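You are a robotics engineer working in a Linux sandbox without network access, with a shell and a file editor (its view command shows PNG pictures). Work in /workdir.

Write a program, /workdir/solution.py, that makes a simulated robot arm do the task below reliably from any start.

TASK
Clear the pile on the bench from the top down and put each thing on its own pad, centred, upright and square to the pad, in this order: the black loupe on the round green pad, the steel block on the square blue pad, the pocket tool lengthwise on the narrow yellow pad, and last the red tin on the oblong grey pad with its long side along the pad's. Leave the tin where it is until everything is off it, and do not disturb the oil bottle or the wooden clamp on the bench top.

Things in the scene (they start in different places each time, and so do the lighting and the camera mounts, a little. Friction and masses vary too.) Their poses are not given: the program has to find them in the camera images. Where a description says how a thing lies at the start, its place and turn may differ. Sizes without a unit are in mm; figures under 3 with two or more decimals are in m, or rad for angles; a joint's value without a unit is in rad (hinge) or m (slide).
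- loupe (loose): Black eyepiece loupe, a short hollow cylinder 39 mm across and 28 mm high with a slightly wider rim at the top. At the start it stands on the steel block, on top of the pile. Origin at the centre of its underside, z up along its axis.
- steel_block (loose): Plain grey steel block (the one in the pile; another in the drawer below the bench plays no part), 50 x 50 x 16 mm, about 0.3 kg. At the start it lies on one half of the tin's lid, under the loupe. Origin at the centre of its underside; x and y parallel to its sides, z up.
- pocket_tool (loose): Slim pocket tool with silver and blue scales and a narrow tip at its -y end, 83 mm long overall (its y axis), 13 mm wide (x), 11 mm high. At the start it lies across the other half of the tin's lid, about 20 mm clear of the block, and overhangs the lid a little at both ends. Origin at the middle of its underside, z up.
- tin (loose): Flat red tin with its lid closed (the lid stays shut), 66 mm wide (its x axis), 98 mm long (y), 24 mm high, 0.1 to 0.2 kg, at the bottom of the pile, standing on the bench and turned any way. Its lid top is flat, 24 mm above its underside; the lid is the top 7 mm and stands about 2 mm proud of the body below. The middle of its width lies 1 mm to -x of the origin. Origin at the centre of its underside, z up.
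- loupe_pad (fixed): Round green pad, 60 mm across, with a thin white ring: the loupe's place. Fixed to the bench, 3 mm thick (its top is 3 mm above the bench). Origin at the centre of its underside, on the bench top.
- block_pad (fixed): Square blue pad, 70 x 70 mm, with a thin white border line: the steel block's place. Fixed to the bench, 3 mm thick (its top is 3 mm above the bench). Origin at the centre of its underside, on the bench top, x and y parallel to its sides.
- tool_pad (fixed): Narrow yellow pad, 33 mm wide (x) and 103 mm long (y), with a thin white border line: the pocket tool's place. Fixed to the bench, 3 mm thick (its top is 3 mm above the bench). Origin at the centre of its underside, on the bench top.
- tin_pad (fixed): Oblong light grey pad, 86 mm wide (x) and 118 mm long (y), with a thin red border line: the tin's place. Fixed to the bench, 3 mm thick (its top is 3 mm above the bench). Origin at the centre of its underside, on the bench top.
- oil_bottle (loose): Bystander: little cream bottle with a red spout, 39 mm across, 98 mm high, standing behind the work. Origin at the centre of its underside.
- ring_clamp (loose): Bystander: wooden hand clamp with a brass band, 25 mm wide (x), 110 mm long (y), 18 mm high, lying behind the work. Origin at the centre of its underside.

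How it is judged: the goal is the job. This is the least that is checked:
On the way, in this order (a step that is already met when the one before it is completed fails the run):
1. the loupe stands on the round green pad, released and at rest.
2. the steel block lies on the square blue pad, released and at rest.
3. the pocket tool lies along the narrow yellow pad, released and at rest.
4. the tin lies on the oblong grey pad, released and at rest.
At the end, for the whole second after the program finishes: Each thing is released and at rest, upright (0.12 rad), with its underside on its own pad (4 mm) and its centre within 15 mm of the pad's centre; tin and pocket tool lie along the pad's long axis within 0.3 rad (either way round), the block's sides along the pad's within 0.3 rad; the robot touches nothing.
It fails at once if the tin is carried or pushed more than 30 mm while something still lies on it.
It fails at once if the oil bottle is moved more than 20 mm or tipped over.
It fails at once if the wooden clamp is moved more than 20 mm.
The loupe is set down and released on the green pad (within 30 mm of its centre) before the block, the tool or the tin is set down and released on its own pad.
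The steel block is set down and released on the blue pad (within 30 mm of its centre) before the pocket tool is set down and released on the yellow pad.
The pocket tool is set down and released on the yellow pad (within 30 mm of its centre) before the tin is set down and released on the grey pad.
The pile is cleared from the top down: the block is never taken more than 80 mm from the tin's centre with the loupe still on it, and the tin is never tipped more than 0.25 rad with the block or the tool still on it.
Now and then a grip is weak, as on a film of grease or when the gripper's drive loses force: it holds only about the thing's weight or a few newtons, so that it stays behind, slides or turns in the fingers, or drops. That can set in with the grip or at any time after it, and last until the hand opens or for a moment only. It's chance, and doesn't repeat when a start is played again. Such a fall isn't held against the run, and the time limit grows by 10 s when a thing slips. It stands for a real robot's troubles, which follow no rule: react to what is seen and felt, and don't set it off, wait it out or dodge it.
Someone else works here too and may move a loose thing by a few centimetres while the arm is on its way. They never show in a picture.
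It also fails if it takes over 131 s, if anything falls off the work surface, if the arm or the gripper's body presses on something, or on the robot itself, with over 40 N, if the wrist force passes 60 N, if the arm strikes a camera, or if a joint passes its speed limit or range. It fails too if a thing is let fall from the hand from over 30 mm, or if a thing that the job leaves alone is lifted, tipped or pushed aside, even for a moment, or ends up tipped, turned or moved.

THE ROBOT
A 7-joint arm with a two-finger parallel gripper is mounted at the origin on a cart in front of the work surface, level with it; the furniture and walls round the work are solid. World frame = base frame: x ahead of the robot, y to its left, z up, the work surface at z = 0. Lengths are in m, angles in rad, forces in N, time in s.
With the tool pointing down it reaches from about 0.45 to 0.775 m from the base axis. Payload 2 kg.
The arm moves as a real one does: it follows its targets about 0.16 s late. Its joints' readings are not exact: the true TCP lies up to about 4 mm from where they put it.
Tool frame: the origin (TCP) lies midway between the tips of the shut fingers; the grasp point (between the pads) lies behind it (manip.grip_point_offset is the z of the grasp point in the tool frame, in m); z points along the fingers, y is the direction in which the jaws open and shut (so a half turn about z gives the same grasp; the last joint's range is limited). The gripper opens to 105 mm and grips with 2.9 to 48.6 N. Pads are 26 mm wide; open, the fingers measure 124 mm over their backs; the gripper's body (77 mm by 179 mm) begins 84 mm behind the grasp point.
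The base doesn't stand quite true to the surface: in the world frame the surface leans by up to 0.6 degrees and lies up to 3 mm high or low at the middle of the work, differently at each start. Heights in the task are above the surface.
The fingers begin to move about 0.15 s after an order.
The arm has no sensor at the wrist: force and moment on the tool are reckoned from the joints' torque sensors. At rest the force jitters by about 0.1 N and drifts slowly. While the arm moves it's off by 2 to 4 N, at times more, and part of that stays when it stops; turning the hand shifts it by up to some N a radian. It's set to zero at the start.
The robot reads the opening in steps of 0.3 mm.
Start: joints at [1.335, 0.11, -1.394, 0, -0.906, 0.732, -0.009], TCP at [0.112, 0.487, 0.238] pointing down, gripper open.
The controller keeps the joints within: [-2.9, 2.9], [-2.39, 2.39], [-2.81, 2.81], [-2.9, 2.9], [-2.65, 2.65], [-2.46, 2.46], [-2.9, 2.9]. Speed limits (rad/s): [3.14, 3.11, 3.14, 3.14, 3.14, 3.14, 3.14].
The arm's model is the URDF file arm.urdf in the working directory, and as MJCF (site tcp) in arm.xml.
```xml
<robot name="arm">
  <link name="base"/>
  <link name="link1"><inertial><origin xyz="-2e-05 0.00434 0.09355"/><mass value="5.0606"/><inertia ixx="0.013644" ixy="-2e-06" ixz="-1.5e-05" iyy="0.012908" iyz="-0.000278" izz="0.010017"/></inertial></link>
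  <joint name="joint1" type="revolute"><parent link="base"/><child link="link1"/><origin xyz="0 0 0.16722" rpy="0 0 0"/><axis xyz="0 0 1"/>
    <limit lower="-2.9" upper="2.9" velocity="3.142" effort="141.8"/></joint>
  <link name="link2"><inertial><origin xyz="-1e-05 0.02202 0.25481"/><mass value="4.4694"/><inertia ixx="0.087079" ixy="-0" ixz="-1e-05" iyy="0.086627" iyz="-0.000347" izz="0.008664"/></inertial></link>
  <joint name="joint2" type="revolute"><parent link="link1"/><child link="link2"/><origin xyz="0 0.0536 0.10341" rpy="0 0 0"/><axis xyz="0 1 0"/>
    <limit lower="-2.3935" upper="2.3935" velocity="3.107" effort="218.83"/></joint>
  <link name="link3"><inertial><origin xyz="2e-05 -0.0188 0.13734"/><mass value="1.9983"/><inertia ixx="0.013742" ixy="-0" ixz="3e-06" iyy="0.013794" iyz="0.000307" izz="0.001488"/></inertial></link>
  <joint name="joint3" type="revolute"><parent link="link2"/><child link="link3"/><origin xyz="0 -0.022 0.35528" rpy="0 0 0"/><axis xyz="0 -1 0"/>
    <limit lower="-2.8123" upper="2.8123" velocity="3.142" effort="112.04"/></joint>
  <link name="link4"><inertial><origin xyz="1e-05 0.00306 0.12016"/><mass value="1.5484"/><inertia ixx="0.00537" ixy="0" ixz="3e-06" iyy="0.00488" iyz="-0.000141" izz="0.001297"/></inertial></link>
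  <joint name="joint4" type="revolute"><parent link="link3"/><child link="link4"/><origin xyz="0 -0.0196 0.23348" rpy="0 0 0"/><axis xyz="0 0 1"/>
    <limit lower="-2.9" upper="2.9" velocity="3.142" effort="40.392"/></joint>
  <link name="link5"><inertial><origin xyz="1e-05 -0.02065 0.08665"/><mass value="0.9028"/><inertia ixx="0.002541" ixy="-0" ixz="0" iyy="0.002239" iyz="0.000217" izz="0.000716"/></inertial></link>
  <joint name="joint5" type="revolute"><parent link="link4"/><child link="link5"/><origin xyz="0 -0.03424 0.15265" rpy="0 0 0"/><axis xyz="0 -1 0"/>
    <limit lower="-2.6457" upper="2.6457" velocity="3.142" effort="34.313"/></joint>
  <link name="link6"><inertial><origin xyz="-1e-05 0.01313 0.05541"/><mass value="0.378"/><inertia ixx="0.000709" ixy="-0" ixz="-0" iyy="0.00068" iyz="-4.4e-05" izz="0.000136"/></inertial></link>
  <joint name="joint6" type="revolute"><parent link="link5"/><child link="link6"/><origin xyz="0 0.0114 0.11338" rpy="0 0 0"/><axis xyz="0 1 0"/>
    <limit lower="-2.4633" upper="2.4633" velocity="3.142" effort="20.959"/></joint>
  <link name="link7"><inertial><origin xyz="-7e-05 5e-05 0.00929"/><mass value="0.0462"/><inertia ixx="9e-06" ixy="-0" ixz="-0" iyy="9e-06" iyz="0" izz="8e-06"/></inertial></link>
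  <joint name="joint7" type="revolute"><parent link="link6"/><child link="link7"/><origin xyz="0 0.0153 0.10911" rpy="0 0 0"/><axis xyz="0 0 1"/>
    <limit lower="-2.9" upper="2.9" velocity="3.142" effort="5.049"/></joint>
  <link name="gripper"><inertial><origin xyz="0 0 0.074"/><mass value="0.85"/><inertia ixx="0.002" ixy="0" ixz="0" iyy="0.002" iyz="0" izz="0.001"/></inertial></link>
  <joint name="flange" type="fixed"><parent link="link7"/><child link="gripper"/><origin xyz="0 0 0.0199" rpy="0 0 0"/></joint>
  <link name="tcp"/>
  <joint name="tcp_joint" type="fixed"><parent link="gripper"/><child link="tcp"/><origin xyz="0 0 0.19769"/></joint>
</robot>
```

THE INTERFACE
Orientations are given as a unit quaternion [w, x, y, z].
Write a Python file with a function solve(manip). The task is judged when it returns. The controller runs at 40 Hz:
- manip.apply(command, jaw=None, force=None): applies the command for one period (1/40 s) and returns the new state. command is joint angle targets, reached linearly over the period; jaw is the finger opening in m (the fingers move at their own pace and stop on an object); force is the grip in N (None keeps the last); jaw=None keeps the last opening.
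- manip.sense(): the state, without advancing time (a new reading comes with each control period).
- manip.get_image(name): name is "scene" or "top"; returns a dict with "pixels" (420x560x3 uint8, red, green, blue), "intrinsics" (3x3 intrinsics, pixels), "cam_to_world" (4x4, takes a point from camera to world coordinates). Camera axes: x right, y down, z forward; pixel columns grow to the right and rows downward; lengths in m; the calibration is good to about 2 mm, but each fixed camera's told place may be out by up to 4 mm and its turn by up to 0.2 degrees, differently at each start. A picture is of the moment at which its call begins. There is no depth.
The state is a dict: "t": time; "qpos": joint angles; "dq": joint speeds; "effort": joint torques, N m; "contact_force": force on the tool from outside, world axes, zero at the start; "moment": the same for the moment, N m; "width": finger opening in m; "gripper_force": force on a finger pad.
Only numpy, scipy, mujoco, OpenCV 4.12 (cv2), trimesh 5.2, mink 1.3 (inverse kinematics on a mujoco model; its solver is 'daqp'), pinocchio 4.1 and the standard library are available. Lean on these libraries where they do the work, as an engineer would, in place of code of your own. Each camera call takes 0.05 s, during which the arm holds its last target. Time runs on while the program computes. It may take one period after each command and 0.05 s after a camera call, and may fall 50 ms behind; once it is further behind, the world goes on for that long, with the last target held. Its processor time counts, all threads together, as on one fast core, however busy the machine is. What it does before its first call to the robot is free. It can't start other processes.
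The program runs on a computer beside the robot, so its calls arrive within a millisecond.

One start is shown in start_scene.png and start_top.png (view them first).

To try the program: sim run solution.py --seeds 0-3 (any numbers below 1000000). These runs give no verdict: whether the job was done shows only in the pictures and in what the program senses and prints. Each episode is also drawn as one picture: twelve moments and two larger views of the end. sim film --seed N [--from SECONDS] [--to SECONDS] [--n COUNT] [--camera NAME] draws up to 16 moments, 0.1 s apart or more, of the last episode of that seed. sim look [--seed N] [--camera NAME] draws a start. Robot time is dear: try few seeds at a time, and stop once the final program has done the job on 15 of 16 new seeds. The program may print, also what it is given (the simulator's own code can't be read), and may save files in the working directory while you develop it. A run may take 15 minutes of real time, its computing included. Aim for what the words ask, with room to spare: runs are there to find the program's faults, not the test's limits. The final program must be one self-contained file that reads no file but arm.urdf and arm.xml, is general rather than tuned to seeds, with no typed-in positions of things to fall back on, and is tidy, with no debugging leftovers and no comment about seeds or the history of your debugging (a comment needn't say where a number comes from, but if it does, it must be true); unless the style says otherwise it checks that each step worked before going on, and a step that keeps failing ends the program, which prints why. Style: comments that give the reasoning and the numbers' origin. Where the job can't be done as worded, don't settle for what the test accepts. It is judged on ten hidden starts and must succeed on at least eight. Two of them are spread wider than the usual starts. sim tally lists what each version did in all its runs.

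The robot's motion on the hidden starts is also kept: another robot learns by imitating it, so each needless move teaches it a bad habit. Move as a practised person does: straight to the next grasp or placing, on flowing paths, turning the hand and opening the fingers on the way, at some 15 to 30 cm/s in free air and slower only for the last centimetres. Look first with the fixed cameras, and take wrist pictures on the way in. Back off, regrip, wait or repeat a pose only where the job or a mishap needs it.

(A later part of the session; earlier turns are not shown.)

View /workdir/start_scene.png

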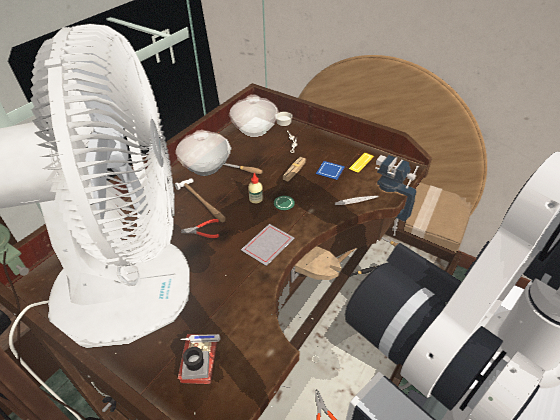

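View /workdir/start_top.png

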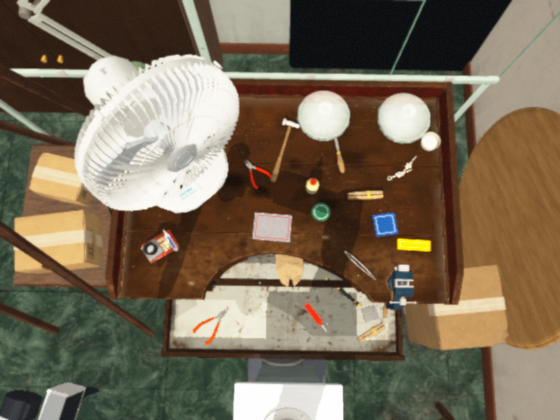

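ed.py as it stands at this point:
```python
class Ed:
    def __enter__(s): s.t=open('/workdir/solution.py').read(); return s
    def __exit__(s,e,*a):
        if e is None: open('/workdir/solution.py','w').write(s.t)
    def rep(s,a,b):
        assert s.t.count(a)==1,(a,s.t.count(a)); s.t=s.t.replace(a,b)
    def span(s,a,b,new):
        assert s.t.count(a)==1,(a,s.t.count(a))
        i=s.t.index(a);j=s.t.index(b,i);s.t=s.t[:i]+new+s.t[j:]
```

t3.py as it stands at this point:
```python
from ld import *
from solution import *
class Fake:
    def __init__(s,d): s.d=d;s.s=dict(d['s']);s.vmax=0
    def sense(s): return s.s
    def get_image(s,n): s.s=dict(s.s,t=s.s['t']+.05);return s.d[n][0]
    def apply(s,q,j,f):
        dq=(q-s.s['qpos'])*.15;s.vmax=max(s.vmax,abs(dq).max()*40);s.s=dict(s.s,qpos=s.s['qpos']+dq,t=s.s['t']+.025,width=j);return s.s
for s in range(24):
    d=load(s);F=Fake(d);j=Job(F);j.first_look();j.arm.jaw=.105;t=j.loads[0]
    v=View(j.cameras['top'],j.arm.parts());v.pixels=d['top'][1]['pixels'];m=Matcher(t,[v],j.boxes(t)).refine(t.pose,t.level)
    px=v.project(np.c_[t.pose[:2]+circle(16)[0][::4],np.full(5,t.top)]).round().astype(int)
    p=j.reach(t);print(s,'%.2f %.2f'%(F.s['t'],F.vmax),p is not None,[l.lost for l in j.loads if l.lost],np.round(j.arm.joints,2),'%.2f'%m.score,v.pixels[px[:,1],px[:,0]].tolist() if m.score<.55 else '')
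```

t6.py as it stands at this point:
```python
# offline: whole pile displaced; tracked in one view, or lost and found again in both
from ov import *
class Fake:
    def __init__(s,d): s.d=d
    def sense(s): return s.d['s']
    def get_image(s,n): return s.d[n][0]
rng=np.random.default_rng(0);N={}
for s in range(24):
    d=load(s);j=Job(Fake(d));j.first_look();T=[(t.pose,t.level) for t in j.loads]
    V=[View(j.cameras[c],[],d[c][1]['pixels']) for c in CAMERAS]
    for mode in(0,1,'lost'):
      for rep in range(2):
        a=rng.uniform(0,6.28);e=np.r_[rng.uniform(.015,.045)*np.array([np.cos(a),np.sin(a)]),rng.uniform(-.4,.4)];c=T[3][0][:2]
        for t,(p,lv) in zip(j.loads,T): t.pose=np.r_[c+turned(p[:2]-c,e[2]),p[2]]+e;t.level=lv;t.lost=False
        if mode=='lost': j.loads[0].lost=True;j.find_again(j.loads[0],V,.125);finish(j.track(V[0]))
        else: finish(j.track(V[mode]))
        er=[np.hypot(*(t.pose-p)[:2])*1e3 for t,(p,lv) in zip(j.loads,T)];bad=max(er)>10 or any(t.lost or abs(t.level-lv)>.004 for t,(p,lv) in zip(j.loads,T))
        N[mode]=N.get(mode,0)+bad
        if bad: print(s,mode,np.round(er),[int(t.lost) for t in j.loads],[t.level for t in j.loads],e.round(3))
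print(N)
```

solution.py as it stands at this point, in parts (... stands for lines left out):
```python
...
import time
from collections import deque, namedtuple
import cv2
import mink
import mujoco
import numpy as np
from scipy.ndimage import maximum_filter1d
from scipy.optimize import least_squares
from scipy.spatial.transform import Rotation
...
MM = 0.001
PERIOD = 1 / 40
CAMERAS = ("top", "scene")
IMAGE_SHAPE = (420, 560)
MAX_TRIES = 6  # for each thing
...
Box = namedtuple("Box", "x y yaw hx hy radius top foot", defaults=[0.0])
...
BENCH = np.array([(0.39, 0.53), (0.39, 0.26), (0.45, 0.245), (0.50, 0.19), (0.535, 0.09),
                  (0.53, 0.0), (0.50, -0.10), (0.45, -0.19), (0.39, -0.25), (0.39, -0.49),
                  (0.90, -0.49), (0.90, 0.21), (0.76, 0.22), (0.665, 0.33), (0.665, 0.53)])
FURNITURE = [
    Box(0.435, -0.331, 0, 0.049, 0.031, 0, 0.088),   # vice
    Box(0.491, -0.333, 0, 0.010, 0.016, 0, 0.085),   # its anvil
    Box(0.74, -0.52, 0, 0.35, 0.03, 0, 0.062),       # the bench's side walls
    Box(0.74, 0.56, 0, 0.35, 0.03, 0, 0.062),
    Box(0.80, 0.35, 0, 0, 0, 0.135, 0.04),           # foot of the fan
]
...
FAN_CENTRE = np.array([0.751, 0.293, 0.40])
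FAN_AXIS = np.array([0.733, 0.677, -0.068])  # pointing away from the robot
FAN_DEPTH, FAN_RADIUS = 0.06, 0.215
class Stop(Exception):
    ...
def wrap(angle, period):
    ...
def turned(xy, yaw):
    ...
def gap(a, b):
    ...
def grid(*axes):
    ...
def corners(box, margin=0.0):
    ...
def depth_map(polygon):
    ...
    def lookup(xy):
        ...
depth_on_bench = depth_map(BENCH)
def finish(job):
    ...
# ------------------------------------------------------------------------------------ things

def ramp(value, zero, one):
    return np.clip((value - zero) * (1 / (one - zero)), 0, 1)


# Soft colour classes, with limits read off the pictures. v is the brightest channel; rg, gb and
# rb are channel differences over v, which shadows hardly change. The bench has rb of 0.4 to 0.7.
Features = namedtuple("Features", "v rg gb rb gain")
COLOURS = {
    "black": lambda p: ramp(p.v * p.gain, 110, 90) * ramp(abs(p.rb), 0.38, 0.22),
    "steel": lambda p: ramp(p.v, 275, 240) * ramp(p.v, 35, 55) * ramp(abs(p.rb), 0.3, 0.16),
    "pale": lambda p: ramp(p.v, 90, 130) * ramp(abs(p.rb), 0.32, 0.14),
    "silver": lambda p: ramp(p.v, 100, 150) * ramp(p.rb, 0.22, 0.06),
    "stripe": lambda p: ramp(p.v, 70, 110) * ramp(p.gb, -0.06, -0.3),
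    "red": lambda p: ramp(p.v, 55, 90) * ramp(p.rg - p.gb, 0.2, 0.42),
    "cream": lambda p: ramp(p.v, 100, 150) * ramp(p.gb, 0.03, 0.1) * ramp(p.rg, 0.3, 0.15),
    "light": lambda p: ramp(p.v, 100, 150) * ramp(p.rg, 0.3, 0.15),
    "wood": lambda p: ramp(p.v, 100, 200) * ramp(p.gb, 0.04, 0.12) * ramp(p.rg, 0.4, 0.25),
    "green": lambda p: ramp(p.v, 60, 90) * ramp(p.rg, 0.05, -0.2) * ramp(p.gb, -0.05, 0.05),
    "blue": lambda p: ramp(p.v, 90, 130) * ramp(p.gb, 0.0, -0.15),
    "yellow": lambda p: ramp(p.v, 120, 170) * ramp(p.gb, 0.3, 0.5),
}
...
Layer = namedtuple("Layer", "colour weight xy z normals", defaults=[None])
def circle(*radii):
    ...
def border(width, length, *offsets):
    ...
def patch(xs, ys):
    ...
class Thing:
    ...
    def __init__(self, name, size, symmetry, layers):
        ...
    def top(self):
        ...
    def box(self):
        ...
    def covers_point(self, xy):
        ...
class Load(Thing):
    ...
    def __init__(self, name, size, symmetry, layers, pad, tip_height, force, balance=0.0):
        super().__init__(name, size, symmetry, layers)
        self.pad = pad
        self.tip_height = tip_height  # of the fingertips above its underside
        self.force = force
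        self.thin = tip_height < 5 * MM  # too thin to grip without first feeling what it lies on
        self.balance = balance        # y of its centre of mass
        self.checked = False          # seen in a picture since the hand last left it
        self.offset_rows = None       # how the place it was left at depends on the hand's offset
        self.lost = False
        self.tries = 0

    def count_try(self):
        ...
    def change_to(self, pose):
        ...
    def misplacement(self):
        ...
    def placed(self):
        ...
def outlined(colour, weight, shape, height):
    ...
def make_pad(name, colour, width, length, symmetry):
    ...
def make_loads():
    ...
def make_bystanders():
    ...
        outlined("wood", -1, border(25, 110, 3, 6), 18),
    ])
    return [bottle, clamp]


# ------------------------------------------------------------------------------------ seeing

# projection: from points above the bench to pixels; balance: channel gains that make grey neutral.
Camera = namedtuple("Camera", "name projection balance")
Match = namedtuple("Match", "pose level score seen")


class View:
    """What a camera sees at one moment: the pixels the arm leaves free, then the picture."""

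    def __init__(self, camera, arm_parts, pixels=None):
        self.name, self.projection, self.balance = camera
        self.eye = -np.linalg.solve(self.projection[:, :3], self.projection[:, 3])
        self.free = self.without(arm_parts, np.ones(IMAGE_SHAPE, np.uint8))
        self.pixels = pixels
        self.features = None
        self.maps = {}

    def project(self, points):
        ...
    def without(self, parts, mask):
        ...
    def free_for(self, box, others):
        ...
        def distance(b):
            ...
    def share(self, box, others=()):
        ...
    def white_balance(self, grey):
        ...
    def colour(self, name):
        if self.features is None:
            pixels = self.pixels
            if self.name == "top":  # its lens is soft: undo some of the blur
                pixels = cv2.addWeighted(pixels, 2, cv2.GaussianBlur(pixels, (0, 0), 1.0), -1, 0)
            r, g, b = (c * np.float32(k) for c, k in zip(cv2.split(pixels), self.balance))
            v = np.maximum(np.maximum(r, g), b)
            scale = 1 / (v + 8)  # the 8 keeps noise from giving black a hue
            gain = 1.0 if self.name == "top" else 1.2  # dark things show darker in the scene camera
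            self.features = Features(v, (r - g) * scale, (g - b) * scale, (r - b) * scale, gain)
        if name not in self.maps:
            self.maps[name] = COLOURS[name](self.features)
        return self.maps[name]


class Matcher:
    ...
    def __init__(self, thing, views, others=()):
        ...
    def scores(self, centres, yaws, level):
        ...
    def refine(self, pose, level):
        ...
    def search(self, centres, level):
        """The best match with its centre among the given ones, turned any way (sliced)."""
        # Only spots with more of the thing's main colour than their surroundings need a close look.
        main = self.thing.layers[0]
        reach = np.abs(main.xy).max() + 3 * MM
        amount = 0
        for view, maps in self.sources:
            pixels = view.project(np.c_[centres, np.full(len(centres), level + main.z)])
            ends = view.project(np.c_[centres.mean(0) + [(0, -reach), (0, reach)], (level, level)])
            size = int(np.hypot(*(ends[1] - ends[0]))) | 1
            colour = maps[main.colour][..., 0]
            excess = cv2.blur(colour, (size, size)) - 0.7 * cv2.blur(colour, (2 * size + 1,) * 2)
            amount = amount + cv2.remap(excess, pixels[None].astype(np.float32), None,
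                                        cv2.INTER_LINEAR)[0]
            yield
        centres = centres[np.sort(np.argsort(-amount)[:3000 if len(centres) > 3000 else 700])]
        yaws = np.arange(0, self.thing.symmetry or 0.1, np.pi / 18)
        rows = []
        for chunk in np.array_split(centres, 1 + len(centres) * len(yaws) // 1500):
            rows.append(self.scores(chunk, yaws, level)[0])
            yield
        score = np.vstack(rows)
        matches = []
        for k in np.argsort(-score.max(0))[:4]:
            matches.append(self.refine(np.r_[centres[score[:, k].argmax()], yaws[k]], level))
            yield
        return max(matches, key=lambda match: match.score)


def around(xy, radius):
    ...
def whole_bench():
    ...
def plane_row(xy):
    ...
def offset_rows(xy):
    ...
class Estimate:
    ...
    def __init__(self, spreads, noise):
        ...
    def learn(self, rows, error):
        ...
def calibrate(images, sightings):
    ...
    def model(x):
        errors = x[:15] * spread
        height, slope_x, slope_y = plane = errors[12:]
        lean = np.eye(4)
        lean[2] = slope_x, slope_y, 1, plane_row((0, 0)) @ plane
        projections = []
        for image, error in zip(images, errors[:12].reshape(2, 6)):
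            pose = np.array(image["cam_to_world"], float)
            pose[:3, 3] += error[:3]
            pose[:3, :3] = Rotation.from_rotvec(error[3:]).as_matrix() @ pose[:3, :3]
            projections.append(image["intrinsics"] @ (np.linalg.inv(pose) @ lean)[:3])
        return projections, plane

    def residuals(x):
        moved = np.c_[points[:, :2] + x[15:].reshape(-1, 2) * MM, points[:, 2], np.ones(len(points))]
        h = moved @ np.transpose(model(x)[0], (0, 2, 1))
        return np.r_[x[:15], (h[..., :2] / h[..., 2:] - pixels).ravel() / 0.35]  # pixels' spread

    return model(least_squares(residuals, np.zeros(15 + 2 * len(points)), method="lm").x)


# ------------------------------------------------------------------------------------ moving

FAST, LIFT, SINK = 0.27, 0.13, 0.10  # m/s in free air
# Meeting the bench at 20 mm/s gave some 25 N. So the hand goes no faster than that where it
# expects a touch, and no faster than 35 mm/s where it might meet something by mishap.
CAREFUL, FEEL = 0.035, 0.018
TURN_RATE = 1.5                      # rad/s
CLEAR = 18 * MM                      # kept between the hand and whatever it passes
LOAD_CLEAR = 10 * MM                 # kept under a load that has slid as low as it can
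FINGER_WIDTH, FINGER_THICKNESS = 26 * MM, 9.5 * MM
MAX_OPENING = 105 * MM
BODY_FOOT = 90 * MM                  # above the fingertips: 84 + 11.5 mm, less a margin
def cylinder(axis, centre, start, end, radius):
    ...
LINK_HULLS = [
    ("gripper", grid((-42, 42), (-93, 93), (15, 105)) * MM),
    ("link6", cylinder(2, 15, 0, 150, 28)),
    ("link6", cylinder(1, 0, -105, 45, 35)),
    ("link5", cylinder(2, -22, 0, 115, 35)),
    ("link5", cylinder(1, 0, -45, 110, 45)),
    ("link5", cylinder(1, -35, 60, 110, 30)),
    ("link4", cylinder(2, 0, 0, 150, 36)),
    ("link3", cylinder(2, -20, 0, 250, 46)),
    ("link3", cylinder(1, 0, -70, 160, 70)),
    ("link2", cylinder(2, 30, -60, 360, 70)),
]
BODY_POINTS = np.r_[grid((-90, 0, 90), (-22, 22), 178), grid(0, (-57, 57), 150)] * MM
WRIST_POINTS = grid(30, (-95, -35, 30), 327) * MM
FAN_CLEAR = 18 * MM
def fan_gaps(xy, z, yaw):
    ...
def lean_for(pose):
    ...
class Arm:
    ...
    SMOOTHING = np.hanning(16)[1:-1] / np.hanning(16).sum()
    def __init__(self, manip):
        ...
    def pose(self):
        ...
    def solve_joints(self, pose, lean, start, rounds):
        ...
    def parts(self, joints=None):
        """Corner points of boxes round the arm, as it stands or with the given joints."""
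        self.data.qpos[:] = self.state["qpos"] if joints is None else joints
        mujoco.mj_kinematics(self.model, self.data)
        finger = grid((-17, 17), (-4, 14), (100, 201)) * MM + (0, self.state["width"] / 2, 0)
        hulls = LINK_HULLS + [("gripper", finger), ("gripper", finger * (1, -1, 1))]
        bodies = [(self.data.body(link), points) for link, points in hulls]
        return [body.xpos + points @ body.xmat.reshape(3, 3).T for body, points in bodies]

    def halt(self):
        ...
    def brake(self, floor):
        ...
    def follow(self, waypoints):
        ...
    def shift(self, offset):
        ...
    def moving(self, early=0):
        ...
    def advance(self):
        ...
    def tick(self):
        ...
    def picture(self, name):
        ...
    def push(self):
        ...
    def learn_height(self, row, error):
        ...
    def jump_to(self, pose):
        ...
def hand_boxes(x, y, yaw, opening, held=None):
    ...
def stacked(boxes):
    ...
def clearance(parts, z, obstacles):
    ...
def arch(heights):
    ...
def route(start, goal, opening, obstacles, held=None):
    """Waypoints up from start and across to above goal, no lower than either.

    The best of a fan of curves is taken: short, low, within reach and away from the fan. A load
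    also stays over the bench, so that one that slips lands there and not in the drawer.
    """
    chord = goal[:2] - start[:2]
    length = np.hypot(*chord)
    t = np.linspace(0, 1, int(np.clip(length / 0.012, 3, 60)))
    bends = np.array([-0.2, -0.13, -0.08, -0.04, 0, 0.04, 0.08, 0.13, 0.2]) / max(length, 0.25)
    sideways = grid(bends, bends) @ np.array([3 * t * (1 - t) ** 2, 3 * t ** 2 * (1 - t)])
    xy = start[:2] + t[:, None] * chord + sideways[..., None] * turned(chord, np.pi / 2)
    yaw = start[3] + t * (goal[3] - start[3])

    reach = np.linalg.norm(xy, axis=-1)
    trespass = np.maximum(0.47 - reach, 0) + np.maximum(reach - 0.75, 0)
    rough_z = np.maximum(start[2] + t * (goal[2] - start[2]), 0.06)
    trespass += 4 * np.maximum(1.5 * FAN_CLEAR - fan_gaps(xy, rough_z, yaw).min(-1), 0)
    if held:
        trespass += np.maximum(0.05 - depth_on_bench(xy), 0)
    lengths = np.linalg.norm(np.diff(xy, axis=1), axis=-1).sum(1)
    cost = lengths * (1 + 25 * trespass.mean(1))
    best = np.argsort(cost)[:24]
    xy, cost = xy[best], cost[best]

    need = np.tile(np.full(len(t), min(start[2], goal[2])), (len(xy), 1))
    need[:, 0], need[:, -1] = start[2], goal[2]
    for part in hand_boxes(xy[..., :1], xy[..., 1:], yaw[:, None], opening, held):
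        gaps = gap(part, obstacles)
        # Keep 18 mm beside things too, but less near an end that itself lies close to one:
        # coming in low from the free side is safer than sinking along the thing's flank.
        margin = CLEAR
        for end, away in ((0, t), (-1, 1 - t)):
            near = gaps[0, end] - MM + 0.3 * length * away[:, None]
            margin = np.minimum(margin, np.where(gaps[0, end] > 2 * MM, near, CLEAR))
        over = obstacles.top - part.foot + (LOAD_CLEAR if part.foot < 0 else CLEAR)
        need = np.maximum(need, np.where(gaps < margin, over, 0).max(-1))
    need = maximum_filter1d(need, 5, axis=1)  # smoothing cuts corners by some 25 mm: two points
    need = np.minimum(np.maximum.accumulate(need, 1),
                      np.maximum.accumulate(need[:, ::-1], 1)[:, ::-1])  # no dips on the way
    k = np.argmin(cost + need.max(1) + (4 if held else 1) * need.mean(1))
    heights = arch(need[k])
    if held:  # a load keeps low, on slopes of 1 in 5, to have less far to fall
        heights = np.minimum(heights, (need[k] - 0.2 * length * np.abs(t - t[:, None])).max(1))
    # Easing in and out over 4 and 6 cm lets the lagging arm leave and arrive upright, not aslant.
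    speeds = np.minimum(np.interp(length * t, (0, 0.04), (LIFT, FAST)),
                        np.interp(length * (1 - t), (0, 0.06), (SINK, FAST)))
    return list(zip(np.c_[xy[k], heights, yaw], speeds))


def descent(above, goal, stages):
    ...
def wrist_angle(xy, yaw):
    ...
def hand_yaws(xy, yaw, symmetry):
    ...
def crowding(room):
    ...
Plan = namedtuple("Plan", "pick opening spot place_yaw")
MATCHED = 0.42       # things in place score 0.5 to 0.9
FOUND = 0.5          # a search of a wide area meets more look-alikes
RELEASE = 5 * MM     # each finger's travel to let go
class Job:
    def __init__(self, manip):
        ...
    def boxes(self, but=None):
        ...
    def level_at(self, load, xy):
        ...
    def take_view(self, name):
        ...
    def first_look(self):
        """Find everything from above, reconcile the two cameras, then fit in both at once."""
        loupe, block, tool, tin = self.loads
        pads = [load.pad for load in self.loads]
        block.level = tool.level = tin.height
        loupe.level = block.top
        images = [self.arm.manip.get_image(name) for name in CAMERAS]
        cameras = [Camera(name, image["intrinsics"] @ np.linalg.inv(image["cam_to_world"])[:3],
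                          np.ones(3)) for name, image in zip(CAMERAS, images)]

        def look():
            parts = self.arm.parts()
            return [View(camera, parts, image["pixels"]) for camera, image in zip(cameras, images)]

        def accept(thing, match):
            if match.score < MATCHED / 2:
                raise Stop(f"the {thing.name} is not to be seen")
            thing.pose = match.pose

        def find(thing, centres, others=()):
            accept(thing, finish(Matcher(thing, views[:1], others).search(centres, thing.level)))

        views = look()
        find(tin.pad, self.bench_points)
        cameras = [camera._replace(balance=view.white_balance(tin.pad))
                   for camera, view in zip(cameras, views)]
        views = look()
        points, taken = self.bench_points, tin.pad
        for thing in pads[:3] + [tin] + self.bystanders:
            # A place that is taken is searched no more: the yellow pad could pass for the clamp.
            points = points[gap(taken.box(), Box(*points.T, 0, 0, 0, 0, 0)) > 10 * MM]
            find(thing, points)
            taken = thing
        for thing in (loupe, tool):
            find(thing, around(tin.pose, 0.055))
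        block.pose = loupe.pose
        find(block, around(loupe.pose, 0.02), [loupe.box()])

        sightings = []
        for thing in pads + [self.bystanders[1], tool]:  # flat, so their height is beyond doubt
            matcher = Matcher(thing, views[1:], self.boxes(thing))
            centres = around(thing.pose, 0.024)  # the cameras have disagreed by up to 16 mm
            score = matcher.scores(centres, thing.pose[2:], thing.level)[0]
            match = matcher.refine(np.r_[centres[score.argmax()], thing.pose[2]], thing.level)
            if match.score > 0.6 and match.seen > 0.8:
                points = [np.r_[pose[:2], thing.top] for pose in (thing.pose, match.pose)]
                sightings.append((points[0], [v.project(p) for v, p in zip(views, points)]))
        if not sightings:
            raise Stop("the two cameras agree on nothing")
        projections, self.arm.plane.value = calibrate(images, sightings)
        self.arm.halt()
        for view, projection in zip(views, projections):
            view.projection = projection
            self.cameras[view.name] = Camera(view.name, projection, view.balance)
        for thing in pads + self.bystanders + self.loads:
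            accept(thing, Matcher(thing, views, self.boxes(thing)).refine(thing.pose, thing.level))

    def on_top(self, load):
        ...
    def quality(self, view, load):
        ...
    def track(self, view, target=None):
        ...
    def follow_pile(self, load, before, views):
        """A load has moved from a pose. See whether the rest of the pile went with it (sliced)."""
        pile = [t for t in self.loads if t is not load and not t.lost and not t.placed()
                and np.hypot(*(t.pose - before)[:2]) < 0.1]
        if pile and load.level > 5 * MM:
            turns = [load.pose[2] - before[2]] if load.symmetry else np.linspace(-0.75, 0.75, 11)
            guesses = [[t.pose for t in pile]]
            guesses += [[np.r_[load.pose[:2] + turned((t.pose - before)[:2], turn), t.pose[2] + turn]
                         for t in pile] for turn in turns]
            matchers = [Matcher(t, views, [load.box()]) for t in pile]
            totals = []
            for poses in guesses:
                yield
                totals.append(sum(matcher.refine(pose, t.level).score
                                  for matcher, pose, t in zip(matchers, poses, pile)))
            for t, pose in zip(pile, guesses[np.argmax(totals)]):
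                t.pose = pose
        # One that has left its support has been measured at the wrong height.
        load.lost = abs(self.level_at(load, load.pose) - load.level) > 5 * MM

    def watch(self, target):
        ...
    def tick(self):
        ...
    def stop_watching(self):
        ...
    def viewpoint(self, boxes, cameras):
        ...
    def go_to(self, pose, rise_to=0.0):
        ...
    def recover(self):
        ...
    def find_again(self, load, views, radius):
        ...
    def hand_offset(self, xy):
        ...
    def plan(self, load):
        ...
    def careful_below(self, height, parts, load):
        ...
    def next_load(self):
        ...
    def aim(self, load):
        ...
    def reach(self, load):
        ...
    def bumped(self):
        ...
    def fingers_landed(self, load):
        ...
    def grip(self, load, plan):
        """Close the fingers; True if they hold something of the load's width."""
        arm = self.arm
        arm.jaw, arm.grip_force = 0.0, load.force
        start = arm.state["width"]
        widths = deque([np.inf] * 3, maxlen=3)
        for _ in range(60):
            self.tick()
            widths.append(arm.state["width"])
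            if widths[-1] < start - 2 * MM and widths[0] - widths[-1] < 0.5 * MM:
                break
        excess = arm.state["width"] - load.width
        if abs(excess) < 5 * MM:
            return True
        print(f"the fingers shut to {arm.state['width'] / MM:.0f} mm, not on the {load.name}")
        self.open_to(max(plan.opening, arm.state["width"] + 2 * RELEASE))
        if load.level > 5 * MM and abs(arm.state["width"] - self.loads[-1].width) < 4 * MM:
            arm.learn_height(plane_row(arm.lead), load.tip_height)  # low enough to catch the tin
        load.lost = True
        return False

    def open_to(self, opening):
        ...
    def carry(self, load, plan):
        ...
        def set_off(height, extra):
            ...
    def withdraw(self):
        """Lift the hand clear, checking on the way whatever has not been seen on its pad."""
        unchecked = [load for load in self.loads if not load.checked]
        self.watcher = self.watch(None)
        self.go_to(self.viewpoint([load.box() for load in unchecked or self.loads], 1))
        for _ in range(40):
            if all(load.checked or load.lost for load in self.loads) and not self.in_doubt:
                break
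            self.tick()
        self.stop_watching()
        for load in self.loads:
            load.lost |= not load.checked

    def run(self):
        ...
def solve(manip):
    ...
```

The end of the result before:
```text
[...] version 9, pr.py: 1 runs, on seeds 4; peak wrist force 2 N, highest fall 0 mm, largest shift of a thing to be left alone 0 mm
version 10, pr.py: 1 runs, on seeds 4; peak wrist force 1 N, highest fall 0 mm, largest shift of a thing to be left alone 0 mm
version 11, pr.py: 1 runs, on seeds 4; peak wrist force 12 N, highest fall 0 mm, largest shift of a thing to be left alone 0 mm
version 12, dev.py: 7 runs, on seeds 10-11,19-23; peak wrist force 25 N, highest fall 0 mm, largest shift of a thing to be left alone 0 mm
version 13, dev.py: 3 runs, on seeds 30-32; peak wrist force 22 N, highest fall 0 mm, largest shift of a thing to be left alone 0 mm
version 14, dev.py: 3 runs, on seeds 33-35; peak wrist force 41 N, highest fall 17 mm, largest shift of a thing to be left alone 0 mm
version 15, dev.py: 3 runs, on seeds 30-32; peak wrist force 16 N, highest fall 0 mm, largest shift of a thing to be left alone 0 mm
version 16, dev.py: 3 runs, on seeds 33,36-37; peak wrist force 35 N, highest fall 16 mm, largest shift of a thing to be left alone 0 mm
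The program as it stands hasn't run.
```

```bash
cd /workdir && cp solution.py solution_pre_tidy.bak && cat > tidy.py <<'EOF'
from ed import Ed
with Ed() as e:
    e.rep('''# rb are channel differences over v, which shadows hardly change. The bench has rb of 0.4 to 0.7.
''','''# rb are channel differences over v, which shadows hardly change. The bench has rb of 0.4 to 0.7.
# gain evens out how dark the two cameras show black. Pure white counts only half as steel: it
# may be a glint on the block, or the tin's label.
''')
    e.rep('''        height, slope_x, slope_y = plane = errors[12:]
        lean = np.eye(4)
        lean[2] = slope_x, slope_y, 1, plane_row((0, 0)) @ plane
''','''        plane = errors[12:]
        to_world = np.eye(4)
        to_world[2] = plane[1], plane[2], 1, plane_row((0, 0)) @ plane
''')
    e.rep('(np.linalg.inv(pose) @ lean)[:3]','(np.linalg.inv(pose) @ to_world)[:3]')
    e.rep('''        moved = np.c_[points[:, :2] + x[15:].reshape(-1, 2) * MM, points[:, 2], np.ones(len(points))]
        h = moved @ np.transpose(model(x)[0], (0, 2, 1))
''','''        xy = points[:, :2] + x[15:].reshape(-1, 2) * MM
        h = np.c_[xy, points[:, 2], np.ones(len(points))] @ np.transpose(model(x)[0], (0, 2, 1))
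''')
    e.rep('''            guesses = [[t.pose for t in pile]]
            guesses += [[np.r_[load.pose[:2] + turned((t.pose - before)[:2], turn), t.pose[2] + turn]
                         for t in pile] for turn in turns]
''','''            guesses = [[t.pose for t in pile]]  # it stayed; or else it went along, and turned
            for turn in turns:
                guesses.append([np.r_[load.pose[:2] + turned((t.pose - before)[:2], turn),
                                      t.pose[2] + turn] for t in pile])
''')
    e.rep('Corner points of boxes round the arm, as','Points of hulls round the arm\'s parts, as')
    e.rep('''Waypoints up from start and across to above goal, no lower than either.

    The best of a fan of curves is taken: short, low, within reach and away from the fan. A load
    also stays over the bench, so that one that slips lands there and not in the drawer.''','''Waypoints up from start and across to goal, or above it if obstacles call for that.

    Of 81 smooth curves the best is taken: short, low, within reach and away from the fan. A load
    also stays over the bench, so that one that slips lands there and not in the drawer.''')
    e.rep('# the cameras have disagreed by up to 16 mm','# the cameras disagree by up to some 16 mm')
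    e.rep('''# Meeting the bench at 20 mm/s gave some 25 N. So the hand goes no faster than that where it
# expects a touch,''','''# Meeting the bench at 20 mm/s gives some 25 N. So the hand goes no faster than that where it
# expects a touch,''')
    e.rep('''        centres = centres[np.sort(np.argsort(-amount)[:3000 if len(centres) > 3000 else 700])]
''','''        kept = 3000 if len(centres) > 3000 else 700  # a search near by must be quick
        centres = centres[np.sort(np.argsort(-amount)[:kept])]
''')
    e.rep('# seen in a picture since the hand last left it','# measured in a picture since the hand last went for it')
    e.rep('if all(load.checked or load.lost for load in self.loads) and not self.in_doubt:','if all(load.checked or load.lost for load in self.loads):')
    e.rep('''# projection: from points above the bench to pixels; balance: channel gains that make grey neutral.
Camera = namedtuple("Camera", "name projection balance")''','''# projection: from points above the bench to pixels; gains: of the channels, to make grey neutral.
Camera = namedtuple("Camera", "name projection gains")''')
    e.rep('self.name, self.projection, self.balance = camera','self.name, self.projection, self.gains = camera')
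    e.rep('zip(cv2.split(pixels), self.balance)','zip(cv2.split(pixels), self.gains)')
    e.rep('camera._replace(balance=view','camera._replace(gains=view')
    e.rep('Camera(view.name, projection, view.balance)','Camera(view.name, projection, view.gains)')
    e.rep('"v rg gb rb gain"','"v rg gb rb boost"')
    e.rep('p.v * p.gain','p.v * p.boost')
    e.rep('# gain evens out','# boost evens out')
    e.rep('gain = 1.0 if self.name == "top" else 1.2  # dark things show darker in the scene camera','boost = 1.0 if self.name == "top" else 1.2  # the scene camera shows dark things darker')
    e.rep('(r - b) * scale, gain)','(r - b) * scale, boost)')
    e.rep('''        excess = arm.state["width"] - load.width
        if abs(excess) < 5 * MM:
            return True
        print(f"the fingers shut to {arm.state['width'] / MM:.0f} mm, not on the {load.name}")
        self.open_to(max(plan.opening, arm.state["width"] + 2 * RELEASE))
        if load.level > 5 * MM and abs(arm.state["width"] - self.loads[-1].width) < 4 * MM:
''','''        width = arm.state["width"]
        if abs(width - load.width) < 5 * MM:
            return True
        print(f"the fingers shut to {width / MM:.0f} mm, not on the {load.name}")
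        self.open_to(max(plan.opening, width + 2 * RELEASE))
        if load.level > 5 * MM and abs(width - self.loads[-1].width) < 4 * MM:
''')
EOF
python tidy.py && awk 'length>100{print FILENAME": "FNR}' solution.py; python -m pyflakes solution.py 2>&1 | head; grep -n "balance" t3.py t4.py t6.py hook.py; python t3.py >o.txt && grep -c True o.txt; python t6.py | tail -3
```

```text
24
{0: 0, 1: 0, 'lost': 0}
```

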